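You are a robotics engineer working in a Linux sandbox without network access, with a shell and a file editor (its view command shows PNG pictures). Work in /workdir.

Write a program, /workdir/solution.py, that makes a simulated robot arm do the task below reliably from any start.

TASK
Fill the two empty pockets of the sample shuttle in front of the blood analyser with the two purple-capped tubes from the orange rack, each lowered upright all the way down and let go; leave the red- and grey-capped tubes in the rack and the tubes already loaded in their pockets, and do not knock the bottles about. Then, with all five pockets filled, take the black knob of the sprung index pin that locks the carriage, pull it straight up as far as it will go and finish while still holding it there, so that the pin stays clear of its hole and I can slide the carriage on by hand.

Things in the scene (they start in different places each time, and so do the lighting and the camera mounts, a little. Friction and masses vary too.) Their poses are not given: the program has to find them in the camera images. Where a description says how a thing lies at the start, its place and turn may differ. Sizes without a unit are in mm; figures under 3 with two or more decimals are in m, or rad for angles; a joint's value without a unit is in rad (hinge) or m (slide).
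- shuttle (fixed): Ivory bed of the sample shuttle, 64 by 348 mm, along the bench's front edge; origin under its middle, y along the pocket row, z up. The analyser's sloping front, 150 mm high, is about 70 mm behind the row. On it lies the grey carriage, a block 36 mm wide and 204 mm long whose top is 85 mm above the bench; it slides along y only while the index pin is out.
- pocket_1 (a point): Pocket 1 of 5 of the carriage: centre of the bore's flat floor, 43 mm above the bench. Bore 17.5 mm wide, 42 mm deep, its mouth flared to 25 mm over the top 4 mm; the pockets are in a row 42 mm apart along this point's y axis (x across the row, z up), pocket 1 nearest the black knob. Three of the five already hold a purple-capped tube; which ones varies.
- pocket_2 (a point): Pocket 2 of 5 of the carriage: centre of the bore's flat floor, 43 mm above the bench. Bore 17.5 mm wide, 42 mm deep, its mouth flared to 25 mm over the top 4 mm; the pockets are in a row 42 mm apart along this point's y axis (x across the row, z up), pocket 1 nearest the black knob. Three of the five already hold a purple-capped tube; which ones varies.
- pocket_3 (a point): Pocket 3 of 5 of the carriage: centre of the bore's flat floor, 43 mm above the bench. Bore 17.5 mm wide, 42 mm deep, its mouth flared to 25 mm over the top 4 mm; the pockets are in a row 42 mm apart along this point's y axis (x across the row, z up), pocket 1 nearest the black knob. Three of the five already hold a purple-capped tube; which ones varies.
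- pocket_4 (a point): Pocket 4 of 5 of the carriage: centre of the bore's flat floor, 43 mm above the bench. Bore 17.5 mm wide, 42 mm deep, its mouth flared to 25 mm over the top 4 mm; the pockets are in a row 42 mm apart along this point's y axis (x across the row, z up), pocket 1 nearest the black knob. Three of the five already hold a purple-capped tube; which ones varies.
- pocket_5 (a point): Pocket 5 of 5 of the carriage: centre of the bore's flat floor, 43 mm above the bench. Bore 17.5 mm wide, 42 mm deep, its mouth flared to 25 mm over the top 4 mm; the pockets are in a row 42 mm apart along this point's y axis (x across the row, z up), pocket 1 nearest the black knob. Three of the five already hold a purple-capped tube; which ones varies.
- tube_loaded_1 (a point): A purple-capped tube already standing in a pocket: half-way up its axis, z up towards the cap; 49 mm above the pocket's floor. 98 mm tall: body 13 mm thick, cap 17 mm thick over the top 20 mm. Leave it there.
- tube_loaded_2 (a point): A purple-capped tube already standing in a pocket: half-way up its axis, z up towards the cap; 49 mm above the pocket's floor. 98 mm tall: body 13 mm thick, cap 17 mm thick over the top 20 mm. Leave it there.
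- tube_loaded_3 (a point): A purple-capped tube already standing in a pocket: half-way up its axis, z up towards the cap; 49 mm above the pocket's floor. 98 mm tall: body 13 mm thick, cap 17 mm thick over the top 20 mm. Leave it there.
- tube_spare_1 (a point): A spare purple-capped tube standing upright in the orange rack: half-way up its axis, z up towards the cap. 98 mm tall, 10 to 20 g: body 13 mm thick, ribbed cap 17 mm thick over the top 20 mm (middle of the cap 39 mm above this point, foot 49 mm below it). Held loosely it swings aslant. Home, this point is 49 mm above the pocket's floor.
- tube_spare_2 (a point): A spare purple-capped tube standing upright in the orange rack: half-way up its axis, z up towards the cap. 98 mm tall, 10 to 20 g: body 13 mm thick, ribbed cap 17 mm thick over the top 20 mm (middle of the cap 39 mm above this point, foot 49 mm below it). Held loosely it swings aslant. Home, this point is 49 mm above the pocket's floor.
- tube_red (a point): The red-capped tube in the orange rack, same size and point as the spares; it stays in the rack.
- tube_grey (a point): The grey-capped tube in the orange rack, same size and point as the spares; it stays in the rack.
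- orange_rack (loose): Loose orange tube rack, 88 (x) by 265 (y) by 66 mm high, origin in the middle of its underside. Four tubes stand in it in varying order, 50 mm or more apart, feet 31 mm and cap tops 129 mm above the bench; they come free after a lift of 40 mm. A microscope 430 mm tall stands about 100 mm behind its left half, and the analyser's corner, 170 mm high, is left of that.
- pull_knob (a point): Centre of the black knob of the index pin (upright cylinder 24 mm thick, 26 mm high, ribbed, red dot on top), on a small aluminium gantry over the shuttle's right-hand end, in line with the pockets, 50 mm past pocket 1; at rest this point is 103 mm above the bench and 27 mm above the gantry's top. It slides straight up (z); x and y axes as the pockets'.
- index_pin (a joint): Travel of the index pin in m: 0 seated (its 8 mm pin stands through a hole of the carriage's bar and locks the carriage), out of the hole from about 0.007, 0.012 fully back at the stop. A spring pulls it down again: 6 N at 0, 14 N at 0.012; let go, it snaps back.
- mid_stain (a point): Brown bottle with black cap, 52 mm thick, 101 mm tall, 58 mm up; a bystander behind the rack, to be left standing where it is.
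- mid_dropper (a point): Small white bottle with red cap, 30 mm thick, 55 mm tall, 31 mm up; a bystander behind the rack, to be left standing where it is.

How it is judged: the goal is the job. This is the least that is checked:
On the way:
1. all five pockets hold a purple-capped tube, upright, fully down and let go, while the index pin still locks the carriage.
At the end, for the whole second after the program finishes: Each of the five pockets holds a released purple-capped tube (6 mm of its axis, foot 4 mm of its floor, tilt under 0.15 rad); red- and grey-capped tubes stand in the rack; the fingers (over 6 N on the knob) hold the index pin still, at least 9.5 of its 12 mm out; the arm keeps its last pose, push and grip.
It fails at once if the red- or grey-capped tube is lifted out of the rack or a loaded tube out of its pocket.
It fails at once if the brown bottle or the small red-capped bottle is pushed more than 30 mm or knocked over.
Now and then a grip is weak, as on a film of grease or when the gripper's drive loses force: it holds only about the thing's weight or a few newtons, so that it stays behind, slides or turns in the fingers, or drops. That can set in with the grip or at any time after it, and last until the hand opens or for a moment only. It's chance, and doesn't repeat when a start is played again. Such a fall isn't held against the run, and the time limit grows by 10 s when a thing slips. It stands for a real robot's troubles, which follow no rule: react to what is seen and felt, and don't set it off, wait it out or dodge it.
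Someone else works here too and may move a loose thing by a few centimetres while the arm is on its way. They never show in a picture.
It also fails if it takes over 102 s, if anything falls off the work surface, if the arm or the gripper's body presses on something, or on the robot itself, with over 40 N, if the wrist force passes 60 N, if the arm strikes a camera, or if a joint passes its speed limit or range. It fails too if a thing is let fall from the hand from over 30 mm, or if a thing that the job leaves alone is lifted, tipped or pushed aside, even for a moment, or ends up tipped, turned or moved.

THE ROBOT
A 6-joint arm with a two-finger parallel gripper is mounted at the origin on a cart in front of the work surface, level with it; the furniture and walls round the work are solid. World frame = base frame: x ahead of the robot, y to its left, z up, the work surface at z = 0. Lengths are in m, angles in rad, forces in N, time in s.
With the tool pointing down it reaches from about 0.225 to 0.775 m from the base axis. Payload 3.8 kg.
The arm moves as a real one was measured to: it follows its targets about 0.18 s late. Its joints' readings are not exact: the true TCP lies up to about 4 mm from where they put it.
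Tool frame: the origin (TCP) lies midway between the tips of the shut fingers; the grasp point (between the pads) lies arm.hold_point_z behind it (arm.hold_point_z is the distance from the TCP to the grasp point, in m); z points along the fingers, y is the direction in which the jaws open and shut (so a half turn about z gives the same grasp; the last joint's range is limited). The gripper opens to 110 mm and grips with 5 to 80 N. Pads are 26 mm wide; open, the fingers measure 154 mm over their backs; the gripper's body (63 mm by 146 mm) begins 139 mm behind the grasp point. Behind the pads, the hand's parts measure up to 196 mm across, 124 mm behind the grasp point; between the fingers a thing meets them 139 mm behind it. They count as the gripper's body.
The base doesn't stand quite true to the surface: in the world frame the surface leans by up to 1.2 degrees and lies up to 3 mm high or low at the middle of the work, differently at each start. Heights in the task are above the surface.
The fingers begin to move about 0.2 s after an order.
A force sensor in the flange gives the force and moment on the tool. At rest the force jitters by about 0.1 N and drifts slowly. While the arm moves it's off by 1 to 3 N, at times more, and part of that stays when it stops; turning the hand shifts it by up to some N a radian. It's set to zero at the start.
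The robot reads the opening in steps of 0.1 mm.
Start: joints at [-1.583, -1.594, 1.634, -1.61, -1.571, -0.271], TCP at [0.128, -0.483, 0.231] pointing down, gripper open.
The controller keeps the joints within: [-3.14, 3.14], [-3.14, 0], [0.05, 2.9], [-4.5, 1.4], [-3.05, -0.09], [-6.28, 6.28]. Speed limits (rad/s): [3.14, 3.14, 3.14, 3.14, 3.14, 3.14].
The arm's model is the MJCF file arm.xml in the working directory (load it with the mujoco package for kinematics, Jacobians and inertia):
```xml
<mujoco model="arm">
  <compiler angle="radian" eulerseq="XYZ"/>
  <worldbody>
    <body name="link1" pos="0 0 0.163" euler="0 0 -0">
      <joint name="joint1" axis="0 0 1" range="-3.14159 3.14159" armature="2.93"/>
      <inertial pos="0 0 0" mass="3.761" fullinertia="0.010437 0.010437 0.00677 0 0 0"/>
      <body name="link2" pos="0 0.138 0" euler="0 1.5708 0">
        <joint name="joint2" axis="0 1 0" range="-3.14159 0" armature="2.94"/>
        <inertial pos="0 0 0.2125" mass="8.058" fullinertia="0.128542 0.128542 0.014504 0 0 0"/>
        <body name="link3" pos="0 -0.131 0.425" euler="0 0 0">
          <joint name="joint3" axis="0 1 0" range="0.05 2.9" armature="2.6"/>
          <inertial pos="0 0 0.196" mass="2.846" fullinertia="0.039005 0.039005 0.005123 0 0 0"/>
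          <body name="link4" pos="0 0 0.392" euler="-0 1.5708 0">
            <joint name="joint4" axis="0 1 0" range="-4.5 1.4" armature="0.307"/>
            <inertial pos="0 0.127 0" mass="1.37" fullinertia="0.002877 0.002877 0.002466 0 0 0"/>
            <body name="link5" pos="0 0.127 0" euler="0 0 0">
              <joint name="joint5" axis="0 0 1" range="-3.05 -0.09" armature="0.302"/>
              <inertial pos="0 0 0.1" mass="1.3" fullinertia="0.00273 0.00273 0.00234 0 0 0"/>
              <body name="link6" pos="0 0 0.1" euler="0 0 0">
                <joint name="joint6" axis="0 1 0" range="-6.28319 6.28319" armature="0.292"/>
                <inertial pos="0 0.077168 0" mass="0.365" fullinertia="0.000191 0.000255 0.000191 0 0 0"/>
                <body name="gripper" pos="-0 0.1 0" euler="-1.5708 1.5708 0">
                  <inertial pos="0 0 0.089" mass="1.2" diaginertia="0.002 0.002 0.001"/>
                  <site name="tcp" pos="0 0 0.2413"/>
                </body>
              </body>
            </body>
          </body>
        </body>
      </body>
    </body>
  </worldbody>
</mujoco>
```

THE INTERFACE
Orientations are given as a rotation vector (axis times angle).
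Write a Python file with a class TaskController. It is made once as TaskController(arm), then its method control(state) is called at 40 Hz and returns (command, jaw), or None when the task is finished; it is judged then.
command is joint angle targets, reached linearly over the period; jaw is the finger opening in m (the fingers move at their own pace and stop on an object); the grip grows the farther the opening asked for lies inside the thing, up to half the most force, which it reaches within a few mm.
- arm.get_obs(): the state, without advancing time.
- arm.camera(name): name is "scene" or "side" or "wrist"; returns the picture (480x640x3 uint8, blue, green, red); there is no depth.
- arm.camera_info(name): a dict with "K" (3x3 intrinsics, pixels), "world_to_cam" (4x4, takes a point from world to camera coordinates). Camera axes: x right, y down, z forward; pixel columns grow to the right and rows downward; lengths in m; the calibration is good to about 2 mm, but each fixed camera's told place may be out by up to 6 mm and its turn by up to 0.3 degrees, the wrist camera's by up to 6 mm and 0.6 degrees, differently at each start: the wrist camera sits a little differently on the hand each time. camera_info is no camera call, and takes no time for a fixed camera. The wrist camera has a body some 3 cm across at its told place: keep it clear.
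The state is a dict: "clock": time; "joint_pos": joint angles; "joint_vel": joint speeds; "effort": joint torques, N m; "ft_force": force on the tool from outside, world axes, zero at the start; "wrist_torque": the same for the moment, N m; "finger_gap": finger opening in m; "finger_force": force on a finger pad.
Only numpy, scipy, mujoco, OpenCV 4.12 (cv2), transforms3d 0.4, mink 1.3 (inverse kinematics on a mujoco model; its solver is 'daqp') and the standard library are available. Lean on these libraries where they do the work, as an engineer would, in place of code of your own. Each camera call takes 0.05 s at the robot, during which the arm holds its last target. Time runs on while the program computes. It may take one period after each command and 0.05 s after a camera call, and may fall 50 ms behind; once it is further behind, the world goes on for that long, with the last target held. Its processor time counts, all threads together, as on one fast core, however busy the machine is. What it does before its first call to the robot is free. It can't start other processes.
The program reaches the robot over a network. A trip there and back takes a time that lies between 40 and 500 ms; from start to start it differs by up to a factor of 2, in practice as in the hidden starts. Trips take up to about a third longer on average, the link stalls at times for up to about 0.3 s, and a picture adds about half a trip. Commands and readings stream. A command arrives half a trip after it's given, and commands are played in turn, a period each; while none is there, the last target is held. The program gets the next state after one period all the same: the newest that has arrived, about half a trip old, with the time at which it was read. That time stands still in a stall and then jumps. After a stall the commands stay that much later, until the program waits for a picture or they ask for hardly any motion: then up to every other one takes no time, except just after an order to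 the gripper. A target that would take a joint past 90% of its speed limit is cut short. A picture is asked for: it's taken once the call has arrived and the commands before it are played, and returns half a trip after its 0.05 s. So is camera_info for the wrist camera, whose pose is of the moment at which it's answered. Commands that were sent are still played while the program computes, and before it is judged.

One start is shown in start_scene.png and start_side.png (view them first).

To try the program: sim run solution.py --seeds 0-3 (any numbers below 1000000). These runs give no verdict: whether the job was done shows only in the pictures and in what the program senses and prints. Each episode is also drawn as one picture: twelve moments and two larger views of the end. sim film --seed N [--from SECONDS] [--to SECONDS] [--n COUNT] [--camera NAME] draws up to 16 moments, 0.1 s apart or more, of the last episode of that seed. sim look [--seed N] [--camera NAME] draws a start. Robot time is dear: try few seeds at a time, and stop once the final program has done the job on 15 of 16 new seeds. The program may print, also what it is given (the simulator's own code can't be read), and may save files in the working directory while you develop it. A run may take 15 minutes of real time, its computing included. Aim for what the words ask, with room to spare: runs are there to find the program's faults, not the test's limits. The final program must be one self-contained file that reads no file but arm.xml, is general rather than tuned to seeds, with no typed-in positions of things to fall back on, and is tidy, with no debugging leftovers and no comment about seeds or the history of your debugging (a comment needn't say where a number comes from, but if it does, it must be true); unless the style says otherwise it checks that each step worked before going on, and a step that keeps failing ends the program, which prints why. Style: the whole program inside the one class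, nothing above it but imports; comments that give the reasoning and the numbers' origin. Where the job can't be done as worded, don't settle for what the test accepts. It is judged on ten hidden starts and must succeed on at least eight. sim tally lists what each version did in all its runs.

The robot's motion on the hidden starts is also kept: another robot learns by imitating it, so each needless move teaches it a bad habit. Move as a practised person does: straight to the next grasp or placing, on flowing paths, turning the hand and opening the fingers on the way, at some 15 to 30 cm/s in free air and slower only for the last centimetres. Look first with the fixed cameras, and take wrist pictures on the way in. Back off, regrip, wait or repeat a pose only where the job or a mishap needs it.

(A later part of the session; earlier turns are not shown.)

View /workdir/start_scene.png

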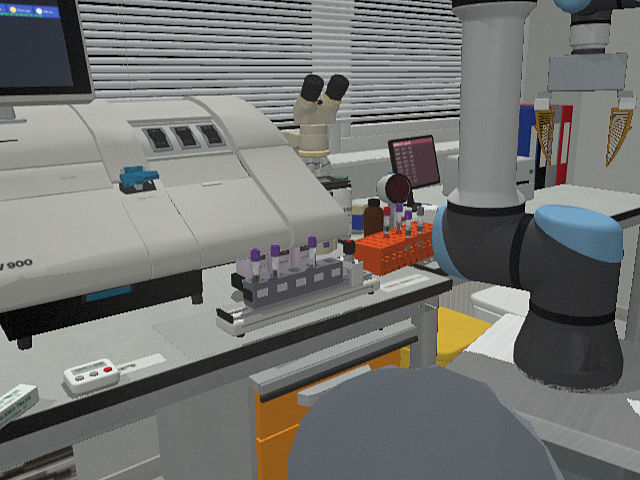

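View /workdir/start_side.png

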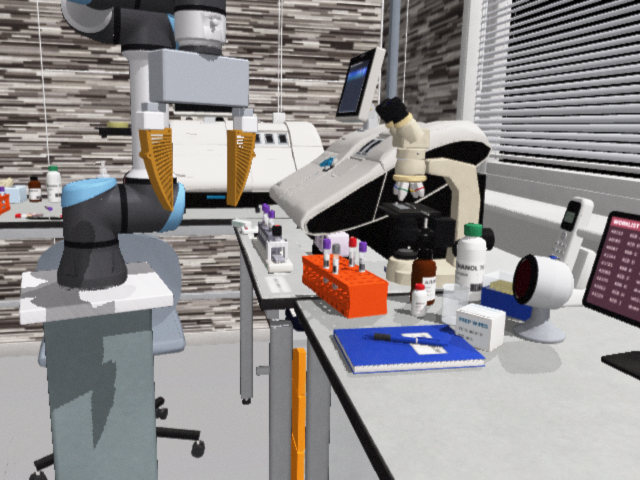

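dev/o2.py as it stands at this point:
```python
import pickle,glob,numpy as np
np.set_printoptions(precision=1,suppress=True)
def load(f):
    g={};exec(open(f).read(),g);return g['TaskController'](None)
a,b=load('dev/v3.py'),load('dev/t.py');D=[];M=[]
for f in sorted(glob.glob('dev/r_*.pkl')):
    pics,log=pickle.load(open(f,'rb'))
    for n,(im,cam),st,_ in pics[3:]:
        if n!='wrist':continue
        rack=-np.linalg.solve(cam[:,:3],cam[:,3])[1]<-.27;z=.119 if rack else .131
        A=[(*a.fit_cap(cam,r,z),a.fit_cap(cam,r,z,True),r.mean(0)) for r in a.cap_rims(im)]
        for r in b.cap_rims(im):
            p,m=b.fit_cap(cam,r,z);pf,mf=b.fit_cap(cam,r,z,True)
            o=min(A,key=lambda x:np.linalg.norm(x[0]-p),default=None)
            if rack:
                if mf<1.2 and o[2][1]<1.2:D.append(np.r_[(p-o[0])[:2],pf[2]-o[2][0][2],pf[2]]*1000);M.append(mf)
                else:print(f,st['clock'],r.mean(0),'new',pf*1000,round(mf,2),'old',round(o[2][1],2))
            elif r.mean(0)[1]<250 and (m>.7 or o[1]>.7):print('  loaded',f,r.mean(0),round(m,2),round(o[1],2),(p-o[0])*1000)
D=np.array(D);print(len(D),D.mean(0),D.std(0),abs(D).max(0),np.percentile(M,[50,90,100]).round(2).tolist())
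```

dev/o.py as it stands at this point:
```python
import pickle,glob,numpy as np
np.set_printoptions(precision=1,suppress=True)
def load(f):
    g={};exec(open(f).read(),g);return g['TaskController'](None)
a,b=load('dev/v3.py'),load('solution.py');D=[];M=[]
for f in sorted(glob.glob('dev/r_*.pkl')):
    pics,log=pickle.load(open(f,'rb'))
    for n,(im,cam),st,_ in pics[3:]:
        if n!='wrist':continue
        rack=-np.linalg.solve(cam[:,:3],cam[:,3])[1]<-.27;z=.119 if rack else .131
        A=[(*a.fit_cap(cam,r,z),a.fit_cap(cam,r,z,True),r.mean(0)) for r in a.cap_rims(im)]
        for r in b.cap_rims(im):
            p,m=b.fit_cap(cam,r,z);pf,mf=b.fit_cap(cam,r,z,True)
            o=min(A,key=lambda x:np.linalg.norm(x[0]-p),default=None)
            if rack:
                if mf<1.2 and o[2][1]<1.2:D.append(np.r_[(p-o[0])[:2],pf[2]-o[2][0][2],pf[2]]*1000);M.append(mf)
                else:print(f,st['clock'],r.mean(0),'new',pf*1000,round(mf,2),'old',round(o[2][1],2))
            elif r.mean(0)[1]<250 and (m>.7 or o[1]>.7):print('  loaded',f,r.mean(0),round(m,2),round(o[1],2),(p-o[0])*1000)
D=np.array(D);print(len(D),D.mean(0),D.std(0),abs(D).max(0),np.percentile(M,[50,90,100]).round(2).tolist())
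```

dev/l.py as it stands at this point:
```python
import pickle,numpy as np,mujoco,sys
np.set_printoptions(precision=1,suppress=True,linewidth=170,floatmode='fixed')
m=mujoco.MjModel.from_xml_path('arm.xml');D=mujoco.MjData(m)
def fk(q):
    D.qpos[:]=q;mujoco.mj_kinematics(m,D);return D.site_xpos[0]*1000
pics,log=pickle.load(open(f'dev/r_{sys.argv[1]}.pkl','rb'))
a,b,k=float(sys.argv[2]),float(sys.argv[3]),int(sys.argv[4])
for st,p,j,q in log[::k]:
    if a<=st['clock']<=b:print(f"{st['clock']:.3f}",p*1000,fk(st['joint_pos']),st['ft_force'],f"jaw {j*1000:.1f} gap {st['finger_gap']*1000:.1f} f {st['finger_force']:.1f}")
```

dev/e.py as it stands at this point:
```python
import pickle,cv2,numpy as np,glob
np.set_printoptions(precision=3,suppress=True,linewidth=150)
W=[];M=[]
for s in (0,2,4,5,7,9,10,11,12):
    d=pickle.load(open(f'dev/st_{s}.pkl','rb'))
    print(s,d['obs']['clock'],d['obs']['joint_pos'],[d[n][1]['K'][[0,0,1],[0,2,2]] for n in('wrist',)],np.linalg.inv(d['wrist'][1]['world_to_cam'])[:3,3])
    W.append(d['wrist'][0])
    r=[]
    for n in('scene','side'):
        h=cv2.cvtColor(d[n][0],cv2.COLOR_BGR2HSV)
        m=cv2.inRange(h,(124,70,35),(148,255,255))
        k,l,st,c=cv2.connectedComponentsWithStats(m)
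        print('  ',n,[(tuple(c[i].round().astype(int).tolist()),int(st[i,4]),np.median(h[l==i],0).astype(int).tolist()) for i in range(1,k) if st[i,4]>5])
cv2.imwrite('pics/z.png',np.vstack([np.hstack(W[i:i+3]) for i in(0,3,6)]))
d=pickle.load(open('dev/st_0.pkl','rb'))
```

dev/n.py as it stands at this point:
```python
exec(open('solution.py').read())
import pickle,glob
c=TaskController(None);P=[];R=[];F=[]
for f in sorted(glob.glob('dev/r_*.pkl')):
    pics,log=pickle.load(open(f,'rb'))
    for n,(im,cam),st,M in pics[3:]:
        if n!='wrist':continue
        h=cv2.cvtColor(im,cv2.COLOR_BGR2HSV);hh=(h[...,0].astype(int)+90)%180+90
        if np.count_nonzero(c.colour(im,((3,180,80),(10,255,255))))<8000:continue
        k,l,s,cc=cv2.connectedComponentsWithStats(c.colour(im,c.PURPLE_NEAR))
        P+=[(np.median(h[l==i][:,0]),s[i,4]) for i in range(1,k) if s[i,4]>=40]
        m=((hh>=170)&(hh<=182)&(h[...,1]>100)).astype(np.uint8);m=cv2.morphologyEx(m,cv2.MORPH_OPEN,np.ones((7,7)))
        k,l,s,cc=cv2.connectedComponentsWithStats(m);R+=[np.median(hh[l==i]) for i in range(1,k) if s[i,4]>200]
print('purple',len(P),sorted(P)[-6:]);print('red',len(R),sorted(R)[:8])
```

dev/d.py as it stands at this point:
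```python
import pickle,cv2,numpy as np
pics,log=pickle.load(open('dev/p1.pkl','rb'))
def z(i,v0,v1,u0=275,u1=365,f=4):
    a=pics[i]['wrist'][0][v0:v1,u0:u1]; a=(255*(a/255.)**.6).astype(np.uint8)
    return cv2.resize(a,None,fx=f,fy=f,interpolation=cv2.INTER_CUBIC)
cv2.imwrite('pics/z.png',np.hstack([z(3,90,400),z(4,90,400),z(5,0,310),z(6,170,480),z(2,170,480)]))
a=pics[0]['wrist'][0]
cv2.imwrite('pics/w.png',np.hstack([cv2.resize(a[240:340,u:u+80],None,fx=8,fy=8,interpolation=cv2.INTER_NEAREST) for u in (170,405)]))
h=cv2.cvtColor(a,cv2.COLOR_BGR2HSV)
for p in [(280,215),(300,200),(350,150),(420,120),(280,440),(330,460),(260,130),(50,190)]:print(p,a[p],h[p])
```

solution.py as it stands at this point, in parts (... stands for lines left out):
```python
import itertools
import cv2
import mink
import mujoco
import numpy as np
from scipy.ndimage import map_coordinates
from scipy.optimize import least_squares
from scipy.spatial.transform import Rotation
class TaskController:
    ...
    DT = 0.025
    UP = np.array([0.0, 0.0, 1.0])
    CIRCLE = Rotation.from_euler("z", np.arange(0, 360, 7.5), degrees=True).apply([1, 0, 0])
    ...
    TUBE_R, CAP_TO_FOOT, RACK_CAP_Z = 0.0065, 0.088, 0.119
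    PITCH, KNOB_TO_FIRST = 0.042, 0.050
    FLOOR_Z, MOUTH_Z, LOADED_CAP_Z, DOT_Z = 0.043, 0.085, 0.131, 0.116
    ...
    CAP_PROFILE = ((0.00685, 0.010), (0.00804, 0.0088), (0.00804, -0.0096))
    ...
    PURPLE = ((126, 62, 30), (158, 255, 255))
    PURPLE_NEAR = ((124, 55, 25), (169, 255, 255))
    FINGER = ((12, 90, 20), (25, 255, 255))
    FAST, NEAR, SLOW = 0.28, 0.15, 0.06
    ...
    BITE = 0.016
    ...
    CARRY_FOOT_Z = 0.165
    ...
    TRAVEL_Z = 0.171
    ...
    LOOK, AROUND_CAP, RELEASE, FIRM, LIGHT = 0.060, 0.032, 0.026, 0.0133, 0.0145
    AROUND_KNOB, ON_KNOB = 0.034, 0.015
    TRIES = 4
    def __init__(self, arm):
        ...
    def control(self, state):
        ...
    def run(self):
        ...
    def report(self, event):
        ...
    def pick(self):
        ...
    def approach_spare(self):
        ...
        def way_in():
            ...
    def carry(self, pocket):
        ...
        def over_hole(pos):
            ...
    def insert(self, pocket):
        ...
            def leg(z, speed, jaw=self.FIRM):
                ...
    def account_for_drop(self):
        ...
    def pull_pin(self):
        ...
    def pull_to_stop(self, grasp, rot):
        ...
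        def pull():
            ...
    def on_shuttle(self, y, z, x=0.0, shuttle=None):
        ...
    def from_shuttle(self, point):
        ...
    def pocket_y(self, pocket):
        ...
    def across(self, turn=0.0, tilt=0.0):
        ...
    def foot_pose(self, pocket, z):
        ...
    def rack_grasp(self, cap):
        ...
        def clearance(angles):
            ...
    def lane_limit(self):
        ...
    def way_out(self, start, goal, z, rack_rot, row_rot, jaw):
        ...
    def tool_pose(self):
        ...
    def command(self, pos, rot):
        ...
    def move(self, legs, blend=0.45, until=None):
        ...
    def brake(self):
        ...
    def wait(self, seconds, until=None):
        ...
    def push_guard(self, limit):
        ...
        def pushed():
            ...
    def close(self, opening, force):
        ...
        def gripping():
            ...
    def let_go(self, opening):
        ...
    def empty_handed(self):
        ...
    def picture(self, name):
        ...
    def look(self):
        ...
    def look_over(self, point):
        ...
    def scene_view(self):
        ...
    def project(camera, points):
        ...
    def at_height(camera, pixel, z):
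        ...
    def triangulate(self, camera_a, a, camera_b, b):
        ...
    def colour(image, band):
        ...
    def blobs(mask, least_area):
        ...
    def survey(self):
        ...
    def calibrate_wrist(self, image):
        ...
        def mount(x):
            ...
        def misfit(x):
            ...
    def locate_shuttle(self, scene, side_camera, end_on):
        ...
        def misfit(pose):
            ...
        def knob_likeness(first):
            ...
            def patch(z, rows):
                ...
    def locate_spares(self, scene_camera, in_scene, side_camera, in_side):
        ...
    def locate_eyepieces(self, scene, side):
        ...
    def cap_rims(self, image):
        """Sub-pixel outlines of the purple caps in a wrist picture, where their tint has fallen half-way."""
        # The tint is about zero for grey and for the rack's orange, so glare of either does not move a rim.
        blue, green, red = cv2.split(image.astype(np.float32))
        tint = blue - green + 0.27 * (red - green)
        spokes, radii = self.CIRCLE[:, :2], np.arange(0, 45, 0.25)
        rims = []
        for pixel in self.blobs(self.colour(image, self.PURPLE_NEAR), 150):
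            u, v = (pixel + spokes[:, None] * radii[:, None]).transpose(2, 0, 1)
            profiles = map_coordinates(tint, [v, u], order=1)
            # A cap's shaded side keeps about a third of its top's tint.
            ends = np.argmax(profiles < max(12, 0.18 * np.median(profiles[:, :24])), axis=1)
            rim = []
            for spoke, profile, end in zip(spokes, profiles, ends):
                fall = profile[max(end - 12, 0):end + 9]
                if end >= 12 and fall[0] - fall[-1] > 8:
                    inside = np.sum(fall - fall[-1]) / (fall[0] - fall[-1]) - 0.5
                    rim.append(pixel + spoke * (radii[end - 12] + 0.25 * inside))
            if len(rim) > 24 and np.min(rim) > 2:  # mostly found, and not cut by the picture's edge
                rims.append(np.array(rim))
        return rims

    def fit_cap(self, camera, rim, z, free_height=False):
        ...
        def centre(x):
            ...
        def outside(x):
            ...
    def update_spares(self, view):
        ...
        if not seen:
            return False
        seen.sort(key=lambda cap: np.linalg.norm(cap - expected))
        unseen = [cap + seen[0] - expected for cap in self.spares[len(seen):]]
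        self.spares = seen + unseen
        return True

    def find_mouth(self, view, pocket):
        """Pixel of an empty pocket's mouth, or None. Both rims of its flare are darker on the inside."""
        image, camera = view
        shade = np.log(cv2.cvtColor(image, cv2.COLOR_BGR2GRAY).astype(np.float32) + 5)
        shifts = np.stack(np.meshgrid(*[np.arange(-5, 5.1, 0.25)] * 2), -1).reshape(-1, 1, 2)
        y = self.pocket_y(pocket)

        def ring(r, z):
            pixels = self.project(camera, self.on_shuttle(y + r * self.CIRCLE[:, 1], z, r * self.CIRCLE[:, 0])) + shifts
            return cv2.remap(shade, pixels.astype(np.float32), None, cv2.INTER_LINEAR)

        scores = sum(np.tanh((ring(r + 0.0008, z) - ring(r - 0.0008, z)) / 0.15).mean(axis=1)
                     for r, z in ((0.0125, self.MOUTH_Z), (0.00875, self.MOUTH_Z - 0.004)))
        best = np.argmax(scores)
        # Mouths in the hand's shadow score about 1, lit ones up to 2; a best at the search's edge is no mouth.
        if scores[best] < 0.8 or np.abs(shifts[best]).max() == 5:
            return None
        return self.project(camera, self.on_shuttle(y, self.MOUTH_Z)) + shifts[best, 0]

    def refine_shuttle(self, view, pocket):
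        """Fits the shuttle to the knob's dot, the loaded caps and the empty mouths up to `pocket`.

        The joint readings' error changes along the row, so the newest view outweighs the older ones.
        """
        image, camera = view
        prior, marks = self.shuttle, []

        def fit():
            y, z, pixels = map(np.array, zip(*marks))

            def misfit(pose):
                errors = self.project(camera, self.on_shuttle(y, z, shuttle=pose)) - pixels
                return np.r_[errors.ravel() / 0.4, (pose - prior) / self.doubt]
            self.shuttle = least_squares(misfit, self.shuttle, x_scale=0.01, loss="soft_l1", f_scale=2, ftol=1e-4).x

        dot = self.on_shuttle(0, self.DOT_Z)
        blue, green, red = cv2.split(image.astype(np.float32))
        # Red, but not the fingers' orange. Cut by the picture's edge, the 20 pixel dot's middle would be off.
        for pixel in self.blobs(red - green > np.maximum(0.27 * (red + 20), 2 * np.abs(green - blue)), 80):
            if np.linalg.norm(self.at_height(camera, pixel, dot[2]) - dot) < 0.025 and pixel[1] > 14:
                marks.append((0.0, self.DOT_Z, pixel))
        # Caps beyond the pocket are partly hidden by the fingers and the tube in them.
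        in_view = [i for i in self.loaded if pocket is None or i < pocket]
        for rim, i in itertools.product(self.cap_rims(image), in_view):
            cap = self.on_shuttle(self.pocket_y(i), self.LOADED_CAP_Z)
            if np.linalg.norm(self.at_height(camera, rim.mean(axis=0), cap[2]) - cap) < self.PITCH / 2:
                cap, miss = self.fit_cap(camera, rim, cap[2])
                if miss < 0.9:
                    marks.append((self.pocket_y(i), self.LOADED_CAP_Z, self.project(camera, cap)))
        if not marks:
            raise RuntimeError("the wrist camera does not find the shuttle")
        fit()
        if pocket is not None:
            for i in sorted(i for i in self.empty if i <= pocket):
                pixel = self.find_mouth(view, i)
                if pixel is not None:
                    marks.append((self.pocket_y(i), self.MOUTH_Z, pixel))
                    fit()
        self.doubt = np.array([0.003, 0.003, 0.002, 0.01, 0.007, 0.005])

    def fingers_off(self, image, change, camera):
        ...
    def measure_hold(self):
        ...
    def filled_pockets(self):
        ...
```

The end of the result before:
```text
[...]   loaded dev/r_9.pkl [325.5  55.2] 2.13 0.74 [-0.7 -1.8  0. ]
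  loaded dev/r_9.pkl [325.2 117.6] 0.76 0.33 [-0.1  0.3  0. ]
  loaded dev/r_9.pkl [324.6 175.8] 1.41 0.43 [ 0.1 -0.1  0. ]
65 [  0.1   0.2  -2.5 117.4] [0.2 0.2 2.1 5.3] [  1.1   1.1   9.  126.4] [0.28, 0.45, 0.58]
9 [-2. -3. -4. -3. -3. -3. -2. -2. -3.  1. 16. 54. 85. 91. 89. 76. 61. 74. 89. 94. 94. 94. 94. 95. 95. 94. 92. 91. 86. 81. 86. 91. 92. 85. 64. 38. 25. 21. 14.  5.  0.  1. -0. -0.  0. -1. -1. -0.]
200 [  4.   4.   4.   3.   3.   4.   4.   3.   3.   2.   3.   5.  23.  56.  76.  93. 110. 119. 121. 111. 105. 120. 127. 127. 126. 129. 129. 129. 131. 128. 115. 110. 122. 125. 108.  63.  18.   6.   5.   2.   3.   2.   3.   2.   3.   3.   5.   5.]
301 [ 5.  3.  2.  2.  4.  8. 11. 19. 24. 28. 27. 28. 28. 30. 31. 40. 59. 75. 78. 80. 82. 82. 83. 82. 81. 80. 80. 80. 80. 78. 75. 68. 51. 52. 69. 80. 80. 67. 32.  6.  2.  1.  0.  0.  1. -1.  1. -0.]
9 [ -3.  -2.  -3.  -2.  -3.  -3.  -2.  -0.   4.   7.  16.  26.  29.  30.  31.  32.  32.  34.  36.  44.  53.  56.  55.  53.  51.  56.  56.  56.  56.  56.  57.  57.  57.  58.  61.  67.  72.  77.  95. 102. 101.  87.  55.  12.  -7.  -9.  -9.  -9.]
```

```bash
cd /workdir; for v in "12, 0.12:12" "10, 0.10:12" "12, 0.12:10" "13, 0.0:10"; do w=${v#*:}; sed "s/max(12, 0.18/max(${v%:*}/; s/end - 12/end - $w/g; s/end >= 12/end >= $w/" dev/v4.py > dev/t.py; echo "== $v"; python dev/o2.py | grep -v -e '43[134]\.' -e 266.; done
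```

```text
== 12, 0.12:12
  loaded dev/r_0.pkl [323.9  79.7] 0.37 0.73 [0.  0.2 0. ]
  loaded dev/r_200.pkl [322.4 180.8] 0.84 0.33 [0.1 0.7 0. ]
  loaded dev/r_206.pkl [310.7  62.8] 0.71 0.43 [-0.2  0.1  0. ]
dev/r_301.pkl 2.9583 [310.4 257.3] new [ 402.  -236.2  119.7] 0.27 old 5.18
dev/r_301.pkl 4.125 [316.8 255. ] new [ 469.8 -278.4  118.6] 0.4 old 3.58
dev/r_301.pkl 6.6083 [318.7 251.7] new [ 469.4 -277.6  115.1] 0.39 old 3.4
dev/r_301.pkl 9.0833 [318.7 251.7] new [ 469.2 -278.1  116.6] 0.4 old 3.66
  loaded dev/r_5.pkl [323.4 173.5] 0.71 0.27 [-0.1 -0.1  0. ]
  loaded dev/r_9.pkl [315.1  56.1] 1.24 0.64 [ 0.1 -1.1  0. ]
  loaded dev/r_9.pkl [325.5  55.6] 1.26 0.74 [-0.1 -0.6  0. ]
  loaded dev/r_9.pkl [324.6 175.6] 0.82 0.43 [-0.1  0.8  0. ]
65 [  0.    0.1  -0.5 119.4] [0.1 0.1 1.6 4.9] [  0.3   0.5   5.4 127.5] [0.29, 0.46, 0.65]
== 10, 0.10:12
  loaded dev/r_0.pkl [323.9  79.7] 0.43 0.73 [0.  0.1 0. ]
dev/r_301.pkl 2.9583 [310.4 257.3] new [ 401.9 -236.5  120.9] 0.29 old 5.18
dev/r_301.pkl 4.125 [316.8 255. ] new [ 469.7 -278.6  119.4] 0.4 old 3.58
dev/r_301.pkl 6.6083 [318.7 251.6] new [ 469.3 -278.   116.2] 0.36 old 3.4
dev/r_301.pkl 9.0833 [318.7 251.7] new [ 469.2 -278.2  117.1] 0.38 old 3.66
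  loaded dev/r_9.pkl [315.1  56.1] 1.19 0.64 [ 0.2 -0.9  0. ]
  loaded dev/r_9.pkl [325.5  55.7] 1.12 0.74 [-0.  -0.4  0. ]
  loaded dev/r_9.pkl [324.6 175.6] 0.71 0.43 [-0.1  0.6  0. ]
65 [  0.    0.1  -0.  119.9] [0.1 0.1 1.6 4.8] [  0.3   0.5   5.4 127.9] [0.3, 0.47, 0.66]
== 12, 0.12:10
  loaded dev/r_0.pkl [323.9  79.7] 0.52 0.73 [0.  0.1 0. ]
dev/r_301.pkl 2.9583 [310.4 257.3] new [ 401.9 -236.7  121.6] 0.32 old 5.18
dev/r_301.pkl 4.125 [316.8 255. ] new [ 469.6 -278.9  120.3] 0.34 old 3.58
dev/r_301.pkl 6.6083 [318.7 251.7] new [ 469.2 -278.2  117.3] 0.36 old 3.4
dev/r_301.pkl 9.0833 [318.7 251.7] new [ 469.  -278.6  118.7] 0.31 old 3.66
  loaded dev/r_9.pkl [315.1  56.2] 0.87 0.64 [-0. -0.  0.]
  loaded dev/r_9.pkl [325.5  55.7] 0.88 0.74 [-0.1 -0.2  0. ]
65 [  0.    0.1   1.3 121.3] [0.1 0.1 1.9 4.8] [  0.3   0.6   6.6 129.2] [0.33, 0.47, 0.62]
== 13, 0.0:10
  loaded dev/r_0.pkl [323.9  79.7] 0.48 0.73 [0.  0.1 0. ]
dev/r_301.pkl 2.9583 [310.4 257.3] new [ 401.9 -236.6  121.4] 0.29 old 5.18
dev/r_301.pkl 4.125 [316.8 255. ] new [ 469.7 -278.7  119.8] 0.34 old 3.58
dev/r_301.pkl 6.6083 [318.7 251.7] new [ 469.2 -278.2  117. ] 0.36 old 3.4
dev/r_301.pkl 9.0833 [318.7 251.7] new [ 469.2 -278.4  117.7] 0.32 old 3.66
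  loaded dev/r_9.pkl [315.1  56.1] 0.97 0.64 [ 0.1 -0.9  0. ]
  loaded dev/r_9.pkl [325.5  55.7] 0.92 0.74 [-0.1 -0.3  0. ]
65 [  0.    0.1   1.2 121.1] [0.1 0.1 1.9 4.8] [  0.3   0.6   6.1 129.2] [0.32, 0.47, 0.63]
```

```bash
cd /workdir; python - <<'E'
s=open('solution.py').read()
def cut(a,b,new):
    global s
    i=s.index(a);j=s.index(b,i) if b else len(s);s=s[:i]+new+s[j:]
def rep(a,b):
    global s
    assert s.count(a)==1,(a,s.count(a));s=s.replace(a,b)
cut("            # A cap's shaded side keeps","            rim = []","            ends = np.argmax(profiles < 12, axis=1)  # a cap's shaded side still has 20 or more\n")
s=s.replace("end - 12","end - 10").replace("end >= 12","end >= 10")
rep("if miss < 0.9:","if miss < 1.2:")
cut("        dot = self.on_shuttle(0, self.DOT_Z)\n        blue","        # Caps beyond",'''        dot = self.find_dot(view)
        if dot is not None:
            marks.append((0.0, self.DOT_Z, dot))
''')
rep("    def find_mouth(",'''    def find_dot(self, view):
        """Pixel of the knob's red dot, if it shows whole within 40 pixels (about 30 mm) of its expected place."""
        image, camera = view
        expected = self.project(camera, self.on_shuttle(0, self.DOT_Z))
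        # Redness hardly changes in shadow and is below zero on the orange fingers; glare lowers it, hence the share.
        blue, green, red = cv2.split(cv2.blur(image, (3, 3)).astype(np.float32))
        near = cv2.circle(np.zeros_like(red), tuple(expected.round().astype(int).tolist()), 40, 1, -1)
        redness = near * (red - green - np.abs(green - blue)) / (red + 20)
        dots = self.blobs(redness > max(0.15, 0.45 * redness.max()), 80)
        dot = min(dots, key=lambda pixel: np.linalg.norm(pixel - expected), default=None)
        return dot if dot is not None and dot[1] > 14 else None

    def find_mouth(''')
open('solution.py','w').write(s)
E
cat > dev/q.py <<'E'
exec(open('solution.py').read())
import pickle,glob
d=pickle.load(open('dev/st_0.pkl','rb'))
class A: camera_info=lambda s,n:d[n][1]
for f in sorted(glob.glob('dev/r_*.pkl')):
    pics,log=pickle.load(open(f,'rb'));c=TaskController(A());c.state=pics[2][2]
    it=iter(pics);c.picture=lambda n:next(it)[1];c.survey();o=[]
    for n,(im,cam),st,_ in pics[3:]:
        if n!='wrist':continue
        p=c.find_dot((im,cam));dot=c.on_shuttle(0,.116);b,g,r=cv2.split(im.astype(np.float32))
        old=[q for q in c.blobs(r-g>np.maximum(.27*(r+20),2*abs(g-b)),80) if np.linalg.norm(c.at_height(cam,q,dot[2])-dot)<.025 and q[1]>14]
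        if p is not None and old:o.append(round(float(np.linalg.norm(p-old[0])),1))
        elif p is not None or old:o.append(('MISMATCH',st['clock'],p,old))
    print(f,o)
E
python dev/q.py; python dev/o.py | tail -1; sim run solution.py --seeds 301
```

```text
dev/r_0.pkl [0.1, 0.1]
dev/r_1.pkl [0.1, 0.0, 0.1]
dev/r_10.pkl [0.0]
dev/r_126.pkl [0.2, 0.1, 0.2]
dev/r_137.pkl [0.1, 0.1, 0.1, 0.0]
dev/r_141.pkl [0.1, 0.1]
dev/r_2.pkl [0.1, 0.0, 0.1]
dev/r_200.pkl [0.0, 0.1]
dev/r_201.pkl [0.1, 0.0, 0.0]
dev/r_202.pkl [0.1, 0.1, 0.1]
dev/r_203.pkl [0.1]
dev/r_204.pkl [0.1, 0.1, 0.1]
dev/r_205.pkl [0.1, 0.0]
dev/r_206.pkl [0.1, 0.0, 0.0, 0.1]
dev/r_207.pkl [0.1, 0.1, 0.1]
dev/r_208.pkl [0.0]
dev/r_209.pkl [0.2, 0.1]
dev/r_3.pkl []
dev/r_301.pkl [0.1, 0.0, 0.0]
dev/r_4.pkl [0.0, 0.1, 0.1]
dev/r_5.pkl [0.0]
dev/r_6.pkl [0.1, 0.0]
dev/r_9.pkl [0.1]
65 [  0.    0.1   1.4 121.4] [0.1 0.1 1.9 4.7] [  0.3   0.6   6.7 129.3] [0.33, 0.47, 0.61]
seed 301: ran (29.93 s)
  peaks (forces smoothed over 0.04 s; joint_speed as a share of its limit): {'wrist_N': 21.8, 'joint_speed': 0.33}
  printed:
    15.3 s: the grip on the tube gave way at the rack
    28.5 s: done: five pockets filled, and the pin is held at its stop
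seed 301 drawn, picture: /workdir/pics/film_47_301.png
1 run
```

```bash
cd /workdir; md5sum solution.py; sim run solution.py --seeds 400-407 | grep -v printed
```

```text
3e6fb704205df6e4da3a8257c20ae2b4  solution.py
seed 400: ran (26.55 s, 0.05 s of it while the program computed)
  peaks (forces smoothed over 0.04 s; joint_speed as a share of its limit): {'wrist_N': 24.54, 'joint_speed': 0.37}
    25.1 s: done: five pockets filled, and the pin is held at its stop
seed 401: ran (26.01 s)
  peaks (forces smoothed over 0.04 s; joint_speed as a share of its limit): {'wrist_N': 23.84, 'joint_speed': 0.31}
    24.6 s: done: five pockets filled, and the pin is held at its stop
seed 402: ran (27.62 s)
  peaks (forces smoothed over 0.04 s; joint_speed as a share of its limit): {'wrist_N': 18.83, 'joint_speed': 0.34}
    4.8 s: the grip on the tube gave way at the rack
    26.2 s: done: five pockets filled, and the pin is held at its stop
seed 403: ran (27.61 s)
  peaks (forces smoothed over 0.04 s; joint_speed as a share of its limit): {'wrist_N': 21.11, 'joint_speed': 0.33}
    26.2 s: done: five pockets filled, and the pin is held at its stop
seed 404: ran (26.74 s)
  peaks (forces smoothed over 0.04 s; joint_speed as a share of its limit): {'wrist_N': 23.96, 'joint_speed': 0.36}
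    25.3 s: done: five pockets filled, and the pin is held at its stop
seed 405: ran (26.12 s)
  peaks (forces smoothed over 0.04 s; joint_speed as a share of its limit): {'wrist_N': 24.71, 'joint_speed': 0.33}
    24.7 s: done: five pockets filled, and the pin is held at its stop
seed 406: ran (29.97 s, 0.05 s of it while the program computed)
  peaks (forces smoothed over 0.04 s; joint_speed as a share of its limit): {'wrist_N': 22.13, 'joint_speed': 0.33}
    15.9 s: the grip on the tube gave way at the rack
    28.6 s: done: five pockets filled, and the pin is held at its stop
seed 407: ran (32.75 s)
  peaks (forces smoothed over 0.04 s; joint_speed as a share of its limit): {'wrist_N': 20.28, 'joint_speed': 0.28}
    5.4 s: the grip on the tube gave way at the rack
    31.4 s: done: five pockets filled, and the pin is held at its stop
seed 400 drawn, picture: /workdir/pics/film_55_400.png
seed 401 drawn, picture: /workdir/pics/film_55_401.png
seed 402 drawn, picture: /workdir/pics/film_55_402.png
seed 403 drawn, picture: /workdir/pics/film_55_403.png
seed 404 drawn, picture: /workdir/pics/film_55_404.png
seed 405 drawn, picture: /workdir/pics/film_55_405.png
seed 406 drawn, picture: /workdir/pics/film_55_406.png
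seed 407 drawn, picture: /workdir/pics/film_55_407.png
8 run
```

```bash
cd /workdir; sim run solution.py --seeds 408-415 | grep -v -e printed -e drawn; sim tally | tail -6
python - <<'E'
import cv2,glob,numpy as np
T=[]
for s in range(400,416):
    im=cv2.imread(sorted(glob.glob(f'pics/film_*_{s}.png'))[-1])
    a=np.hstack([im[860:1125,230:380],cv2.resize(im[850:990,820:1020],(378,265),interpolation=cv2.INTER_CUBIC)]);a=(255*(a/255.)**.7).astype(np.uint8)
    cv2.putText(a,str(s),(5,20),0,.7,(0,255,255),2);T.append(a)
cv2.imwrite('pics/z.png',np.vstack([np.hstack(T[i:i+4]) for i in range(0,16,4)]))
E
```

View /workdir/pics/z.png

```text
seed 408: ran (26.4 s)
  peaks (forces smoothed over 0.04 s; joint_speed as a share of its limit): {'wrist_N': 24.87, 'joint_speed': 0.33}
    25.0 s: done: five pockets filled, and the pin is held at its stop
seed 409: ran (25.75 s)
  peaks (forces smoothed over 0.04 s; joint_speed as a share of its limit): {'wrist_N': 19.92, 'joint_speed': 0.3}
    24.4 s: done: five pockets filled, and the pin is held at its stop
seed 410: ran (30.08 s)
  peaks (forces smoothed over 0.04 s; joint_speed as a share of its limit): {'wrist_N': 21.74, 'joint_speed': 0.36}
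    4.8 s: the grip on the tube gave way at the rack
    28.7 s: done: five pockets filled, and the pin is held at its stop
seed 411: ran (26.84 s, 0.05 s of it while the program computed)
  peaks (forces smoothed over 0.04 s; joint_speed as a share of its limit): {'wrist_N': 23.47, 'joint_speed': 0.33}
    25.4 s: done: five pockets filled, and the pin is held at its stop
seed 412: ran (29.06 s)
  peaks (forces smoothed over 0.04 s; joint_speed as a share of its limit): {'wrist_N': 21.41, 'joint_speed': 0.3}
    27.6 s: done: five pockets filled, and the pin is held at its stop
seed 413: ran (28.8 s)
  peaks (forces smoothed over 0.04 s; joint_speed as a share of its limit): {'wrist_N': 20.32, 'joint_speed': 0.32}
    4.8 s: the grip on the tube gave way at the rack
    27.4 s: done: five pockets filled, and the pin is held at its stop
seed 414: ran (27.93 s)
  peaks (forces smoothed over 0.04 s; joint_speed as a share of its limit): {'wrist_N': 23.22, 'joint_speed': 0.31}
    26.5 s: done: five pockets filled, and the pin is held at its stop
seed 415: ran (26.27 s)
  peaks (forces smoothed over 0.04 s; joint_speed as a share of its limit): {'wrist_N': 23.97, 'joint_speed': 0.34}
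    24.9 s: done: five pockets filled, and the pin is held at its stop
8 run
version 14, dev/w.py: 1 runs, on seeds 209; peak wrist force 1 N, highest fall 0 mm, largest shift of a thing to be left alone 0 mm
version 15, dev/w.py: 1 runs, on seeds 208; peak wrist force 25 N, highest fall 0 mm, largest shift of a thing to be left alone 0 mm
version 16, dev/w.py: 1 runs, on seeds 209; peak wrist force 27 N, highest fall 58 mm, largest shift of a thing to be left alone 0 mm
version 17, solution.py: 4 runs, on seeds 300-303; peak wrist force 25 N, highest fall 0 mm, largest shift of a thing to be left alone 0 mm
version 18, dev/w.py: 1 runs, on seeds 301; peak wrist force 2 N, highest fall 0 mm, largest shift of a thing to be left alone 0 mm
version 19, solution.py as it stands: 17 runs, on seeds 301,400-415; peak wrist force 25 N, highest fall 0 mm, largest shift of a thing to be left alone 0 mm
```

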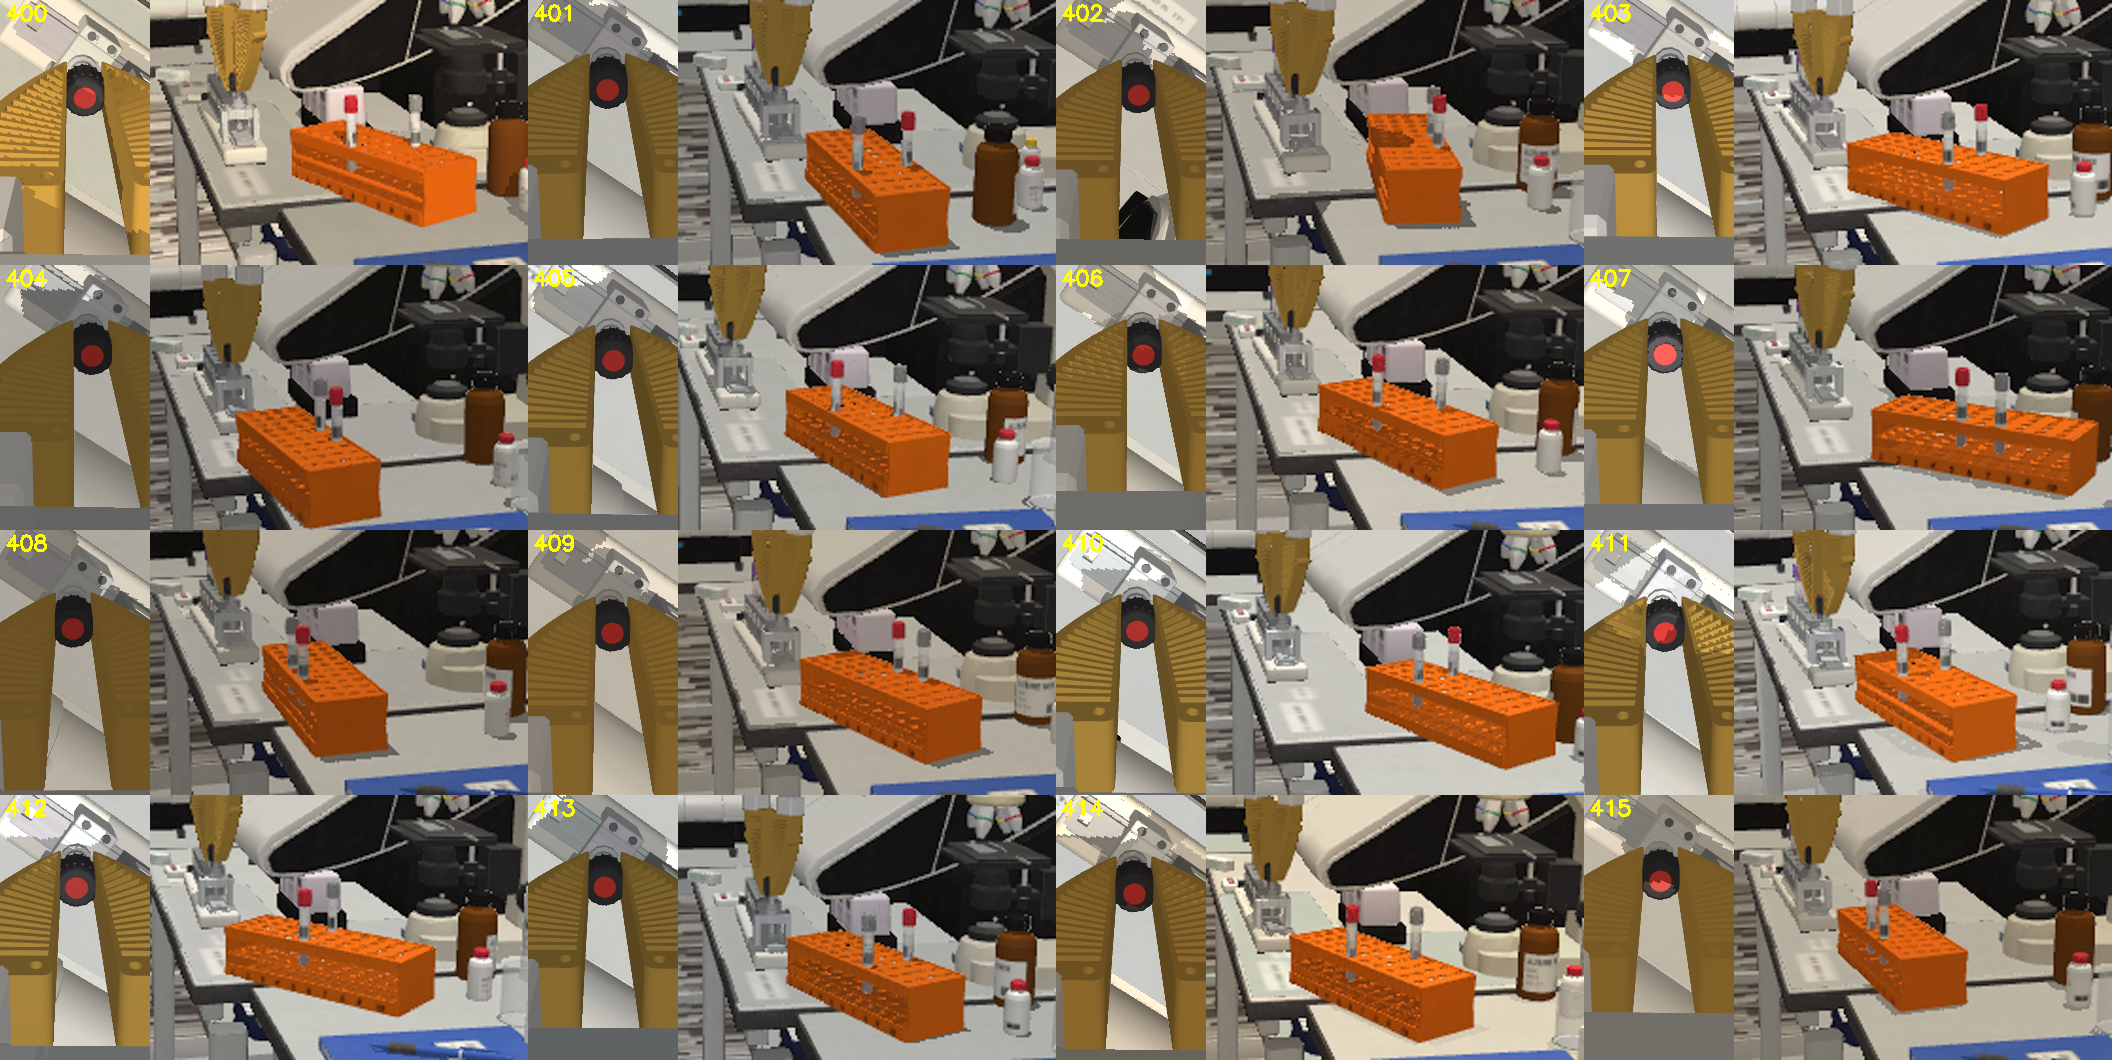

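```bash
cd /workdir; python dev/l.py 208 4.4 5.7 2 | cut -d']' -f1,4; python - <<'E'
import pickle,glob,numpy as np
for f in sorted(glob.glob('dev/r_*.pkl')):
    pics,log=pickle.load(open(f,'rb'));F=np.array([l[0]['finger_force'] for l in log]);J=np.array([l[2] for l in log]);o=[]
    for i in range(1,len(F)-30):
        if F[i]>8>=F[i-1] and abs(J[i]-.0133)<1e-5 and J[max(i-30,0)]>.03:o.append(round(float(F[i:i+30].min()),1))
    print(f[6:-4],o,end='; ')
E
echo; sim film --seed 410 --from 4.2 --to 6.0 --n 9 --camera wrist
```

```text
4.442 [ 550.7 -279.6  104.4] jaw 13.3 gap 27.3 f 0.0
4.492 [ 550.7 -279.6  104.4] jaw 13.3 gap 18.2 f 0.0
4.542 [ 550.7 -279.6  104.4] jaw 13.3 gap 15.1 f 4.1
4.592 [ 550.7 -279.6  104.4] jaw 13.3 gap 14.1 f 16.1
4.642 [ 550.7 -279.6  104.9] jaw 13.3 gap 13.8 f 21.2
4.692 [ 550.7 -279.6  106.4] jaw 13.3 gap 13.8 f 22.3
4.742 [ 550.7 -279.6  109.3] jaw 13.3 gap 13.7 f 11.4
4.792 [ 550.7 -279.6  113.2] jaw 13.3 gap 15.6 f 2.0
4.842 [ 550.7 -279.6  115.9] jaw 13.3 gap 16.3 f 0.5
4.892 [ 550.7 -279.6  117.3] jaw 13.3 gap 16.4 f 0.4
4.942 [ 550.7 -279.6  117.6] jaw 13.3 gap 16.4 f 0.3
4.992 [ 550.7 -279.6  117.6] jaw 14.5 gap 16.4 f 0.3
5.042 [ 550.7 -279.6  117.4] jaw 14.5 gap 16.4 f 0.4
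5.092 [ 550.7 -279.6  116.8] jaw 14.5 gap 16.4 f 0.3
5.142 [ 550.7 -279.6  115.6] jaw 14.5 gap 16.4 f 0.3
5.192 [ 550.7 -279.6  113.8] jaw 14.5 gap 16.4 f 0.3
5.242 [ 550.7 -279.6  111.5] jaw 14.5 gap 15.5 f 1.7
5.292 [ 550.7 -279.6  109.1] jaw 14.5 gap 14.7 f 3.2
5.342 [ 550.7 -279.6  107.1] jaw 14.5 gap 14.7 f 3.5
5.392 [ 550.7 -279.6  105.6] jaw 14.5 gap 14.7 f 3.7
5.442 [ 550.7 -279.6  104.8] jaw 14.5 gap 14.7 f 4.0
5.492 [ 550.7 -279.6  104.6] jaw 32.0 gap 14.7 f 4.4
5.542 [ 550.7 -279.6  104.6] jaw 32.0 gap 14.7 f 4.9
5.592 [ 550.7 -279.6  104.6] jaw 32.0 gap 14.7 f 5.4
5.642 [ 550.7 -279.6  104.6] jaw 32.0 gap 14.7 f 5.6
5.692 [ 550.7 -279.6  104.6] jaw 32.0 gap 14.7 f 5.6
0 []; 1 [14.8, 8.7]; 10 [12.2, 12.2]; 126 [9.6, 1.0, 9.1]; 137 [9.6, 9.7]; 141 [9.6, 16.1]; 2 [10.2, 10.2]; 200 [4.4, 8.6]; 201 [14.3, 14.3]; 202 [14.3, 14.3]; 203 [14.3, 14.3]; 204 [12.1, 12.1]; 205 [12.1, 9.6]; 206 [14.3, 14.3]; 207 [14.3, 14.3]; 208 [0.3, 9.2, 9.7]; 209 [0.0, 12.1, 9.7]; 3 [9.7, 0.0]; 301 []; 4 [22.6, 10.3]; 5 [10.2, 12.7]; 6 [12.7, 12.7]; 9 [9.7, 9.7]; 
picture: /workdir/pics/part_3_410.png
```

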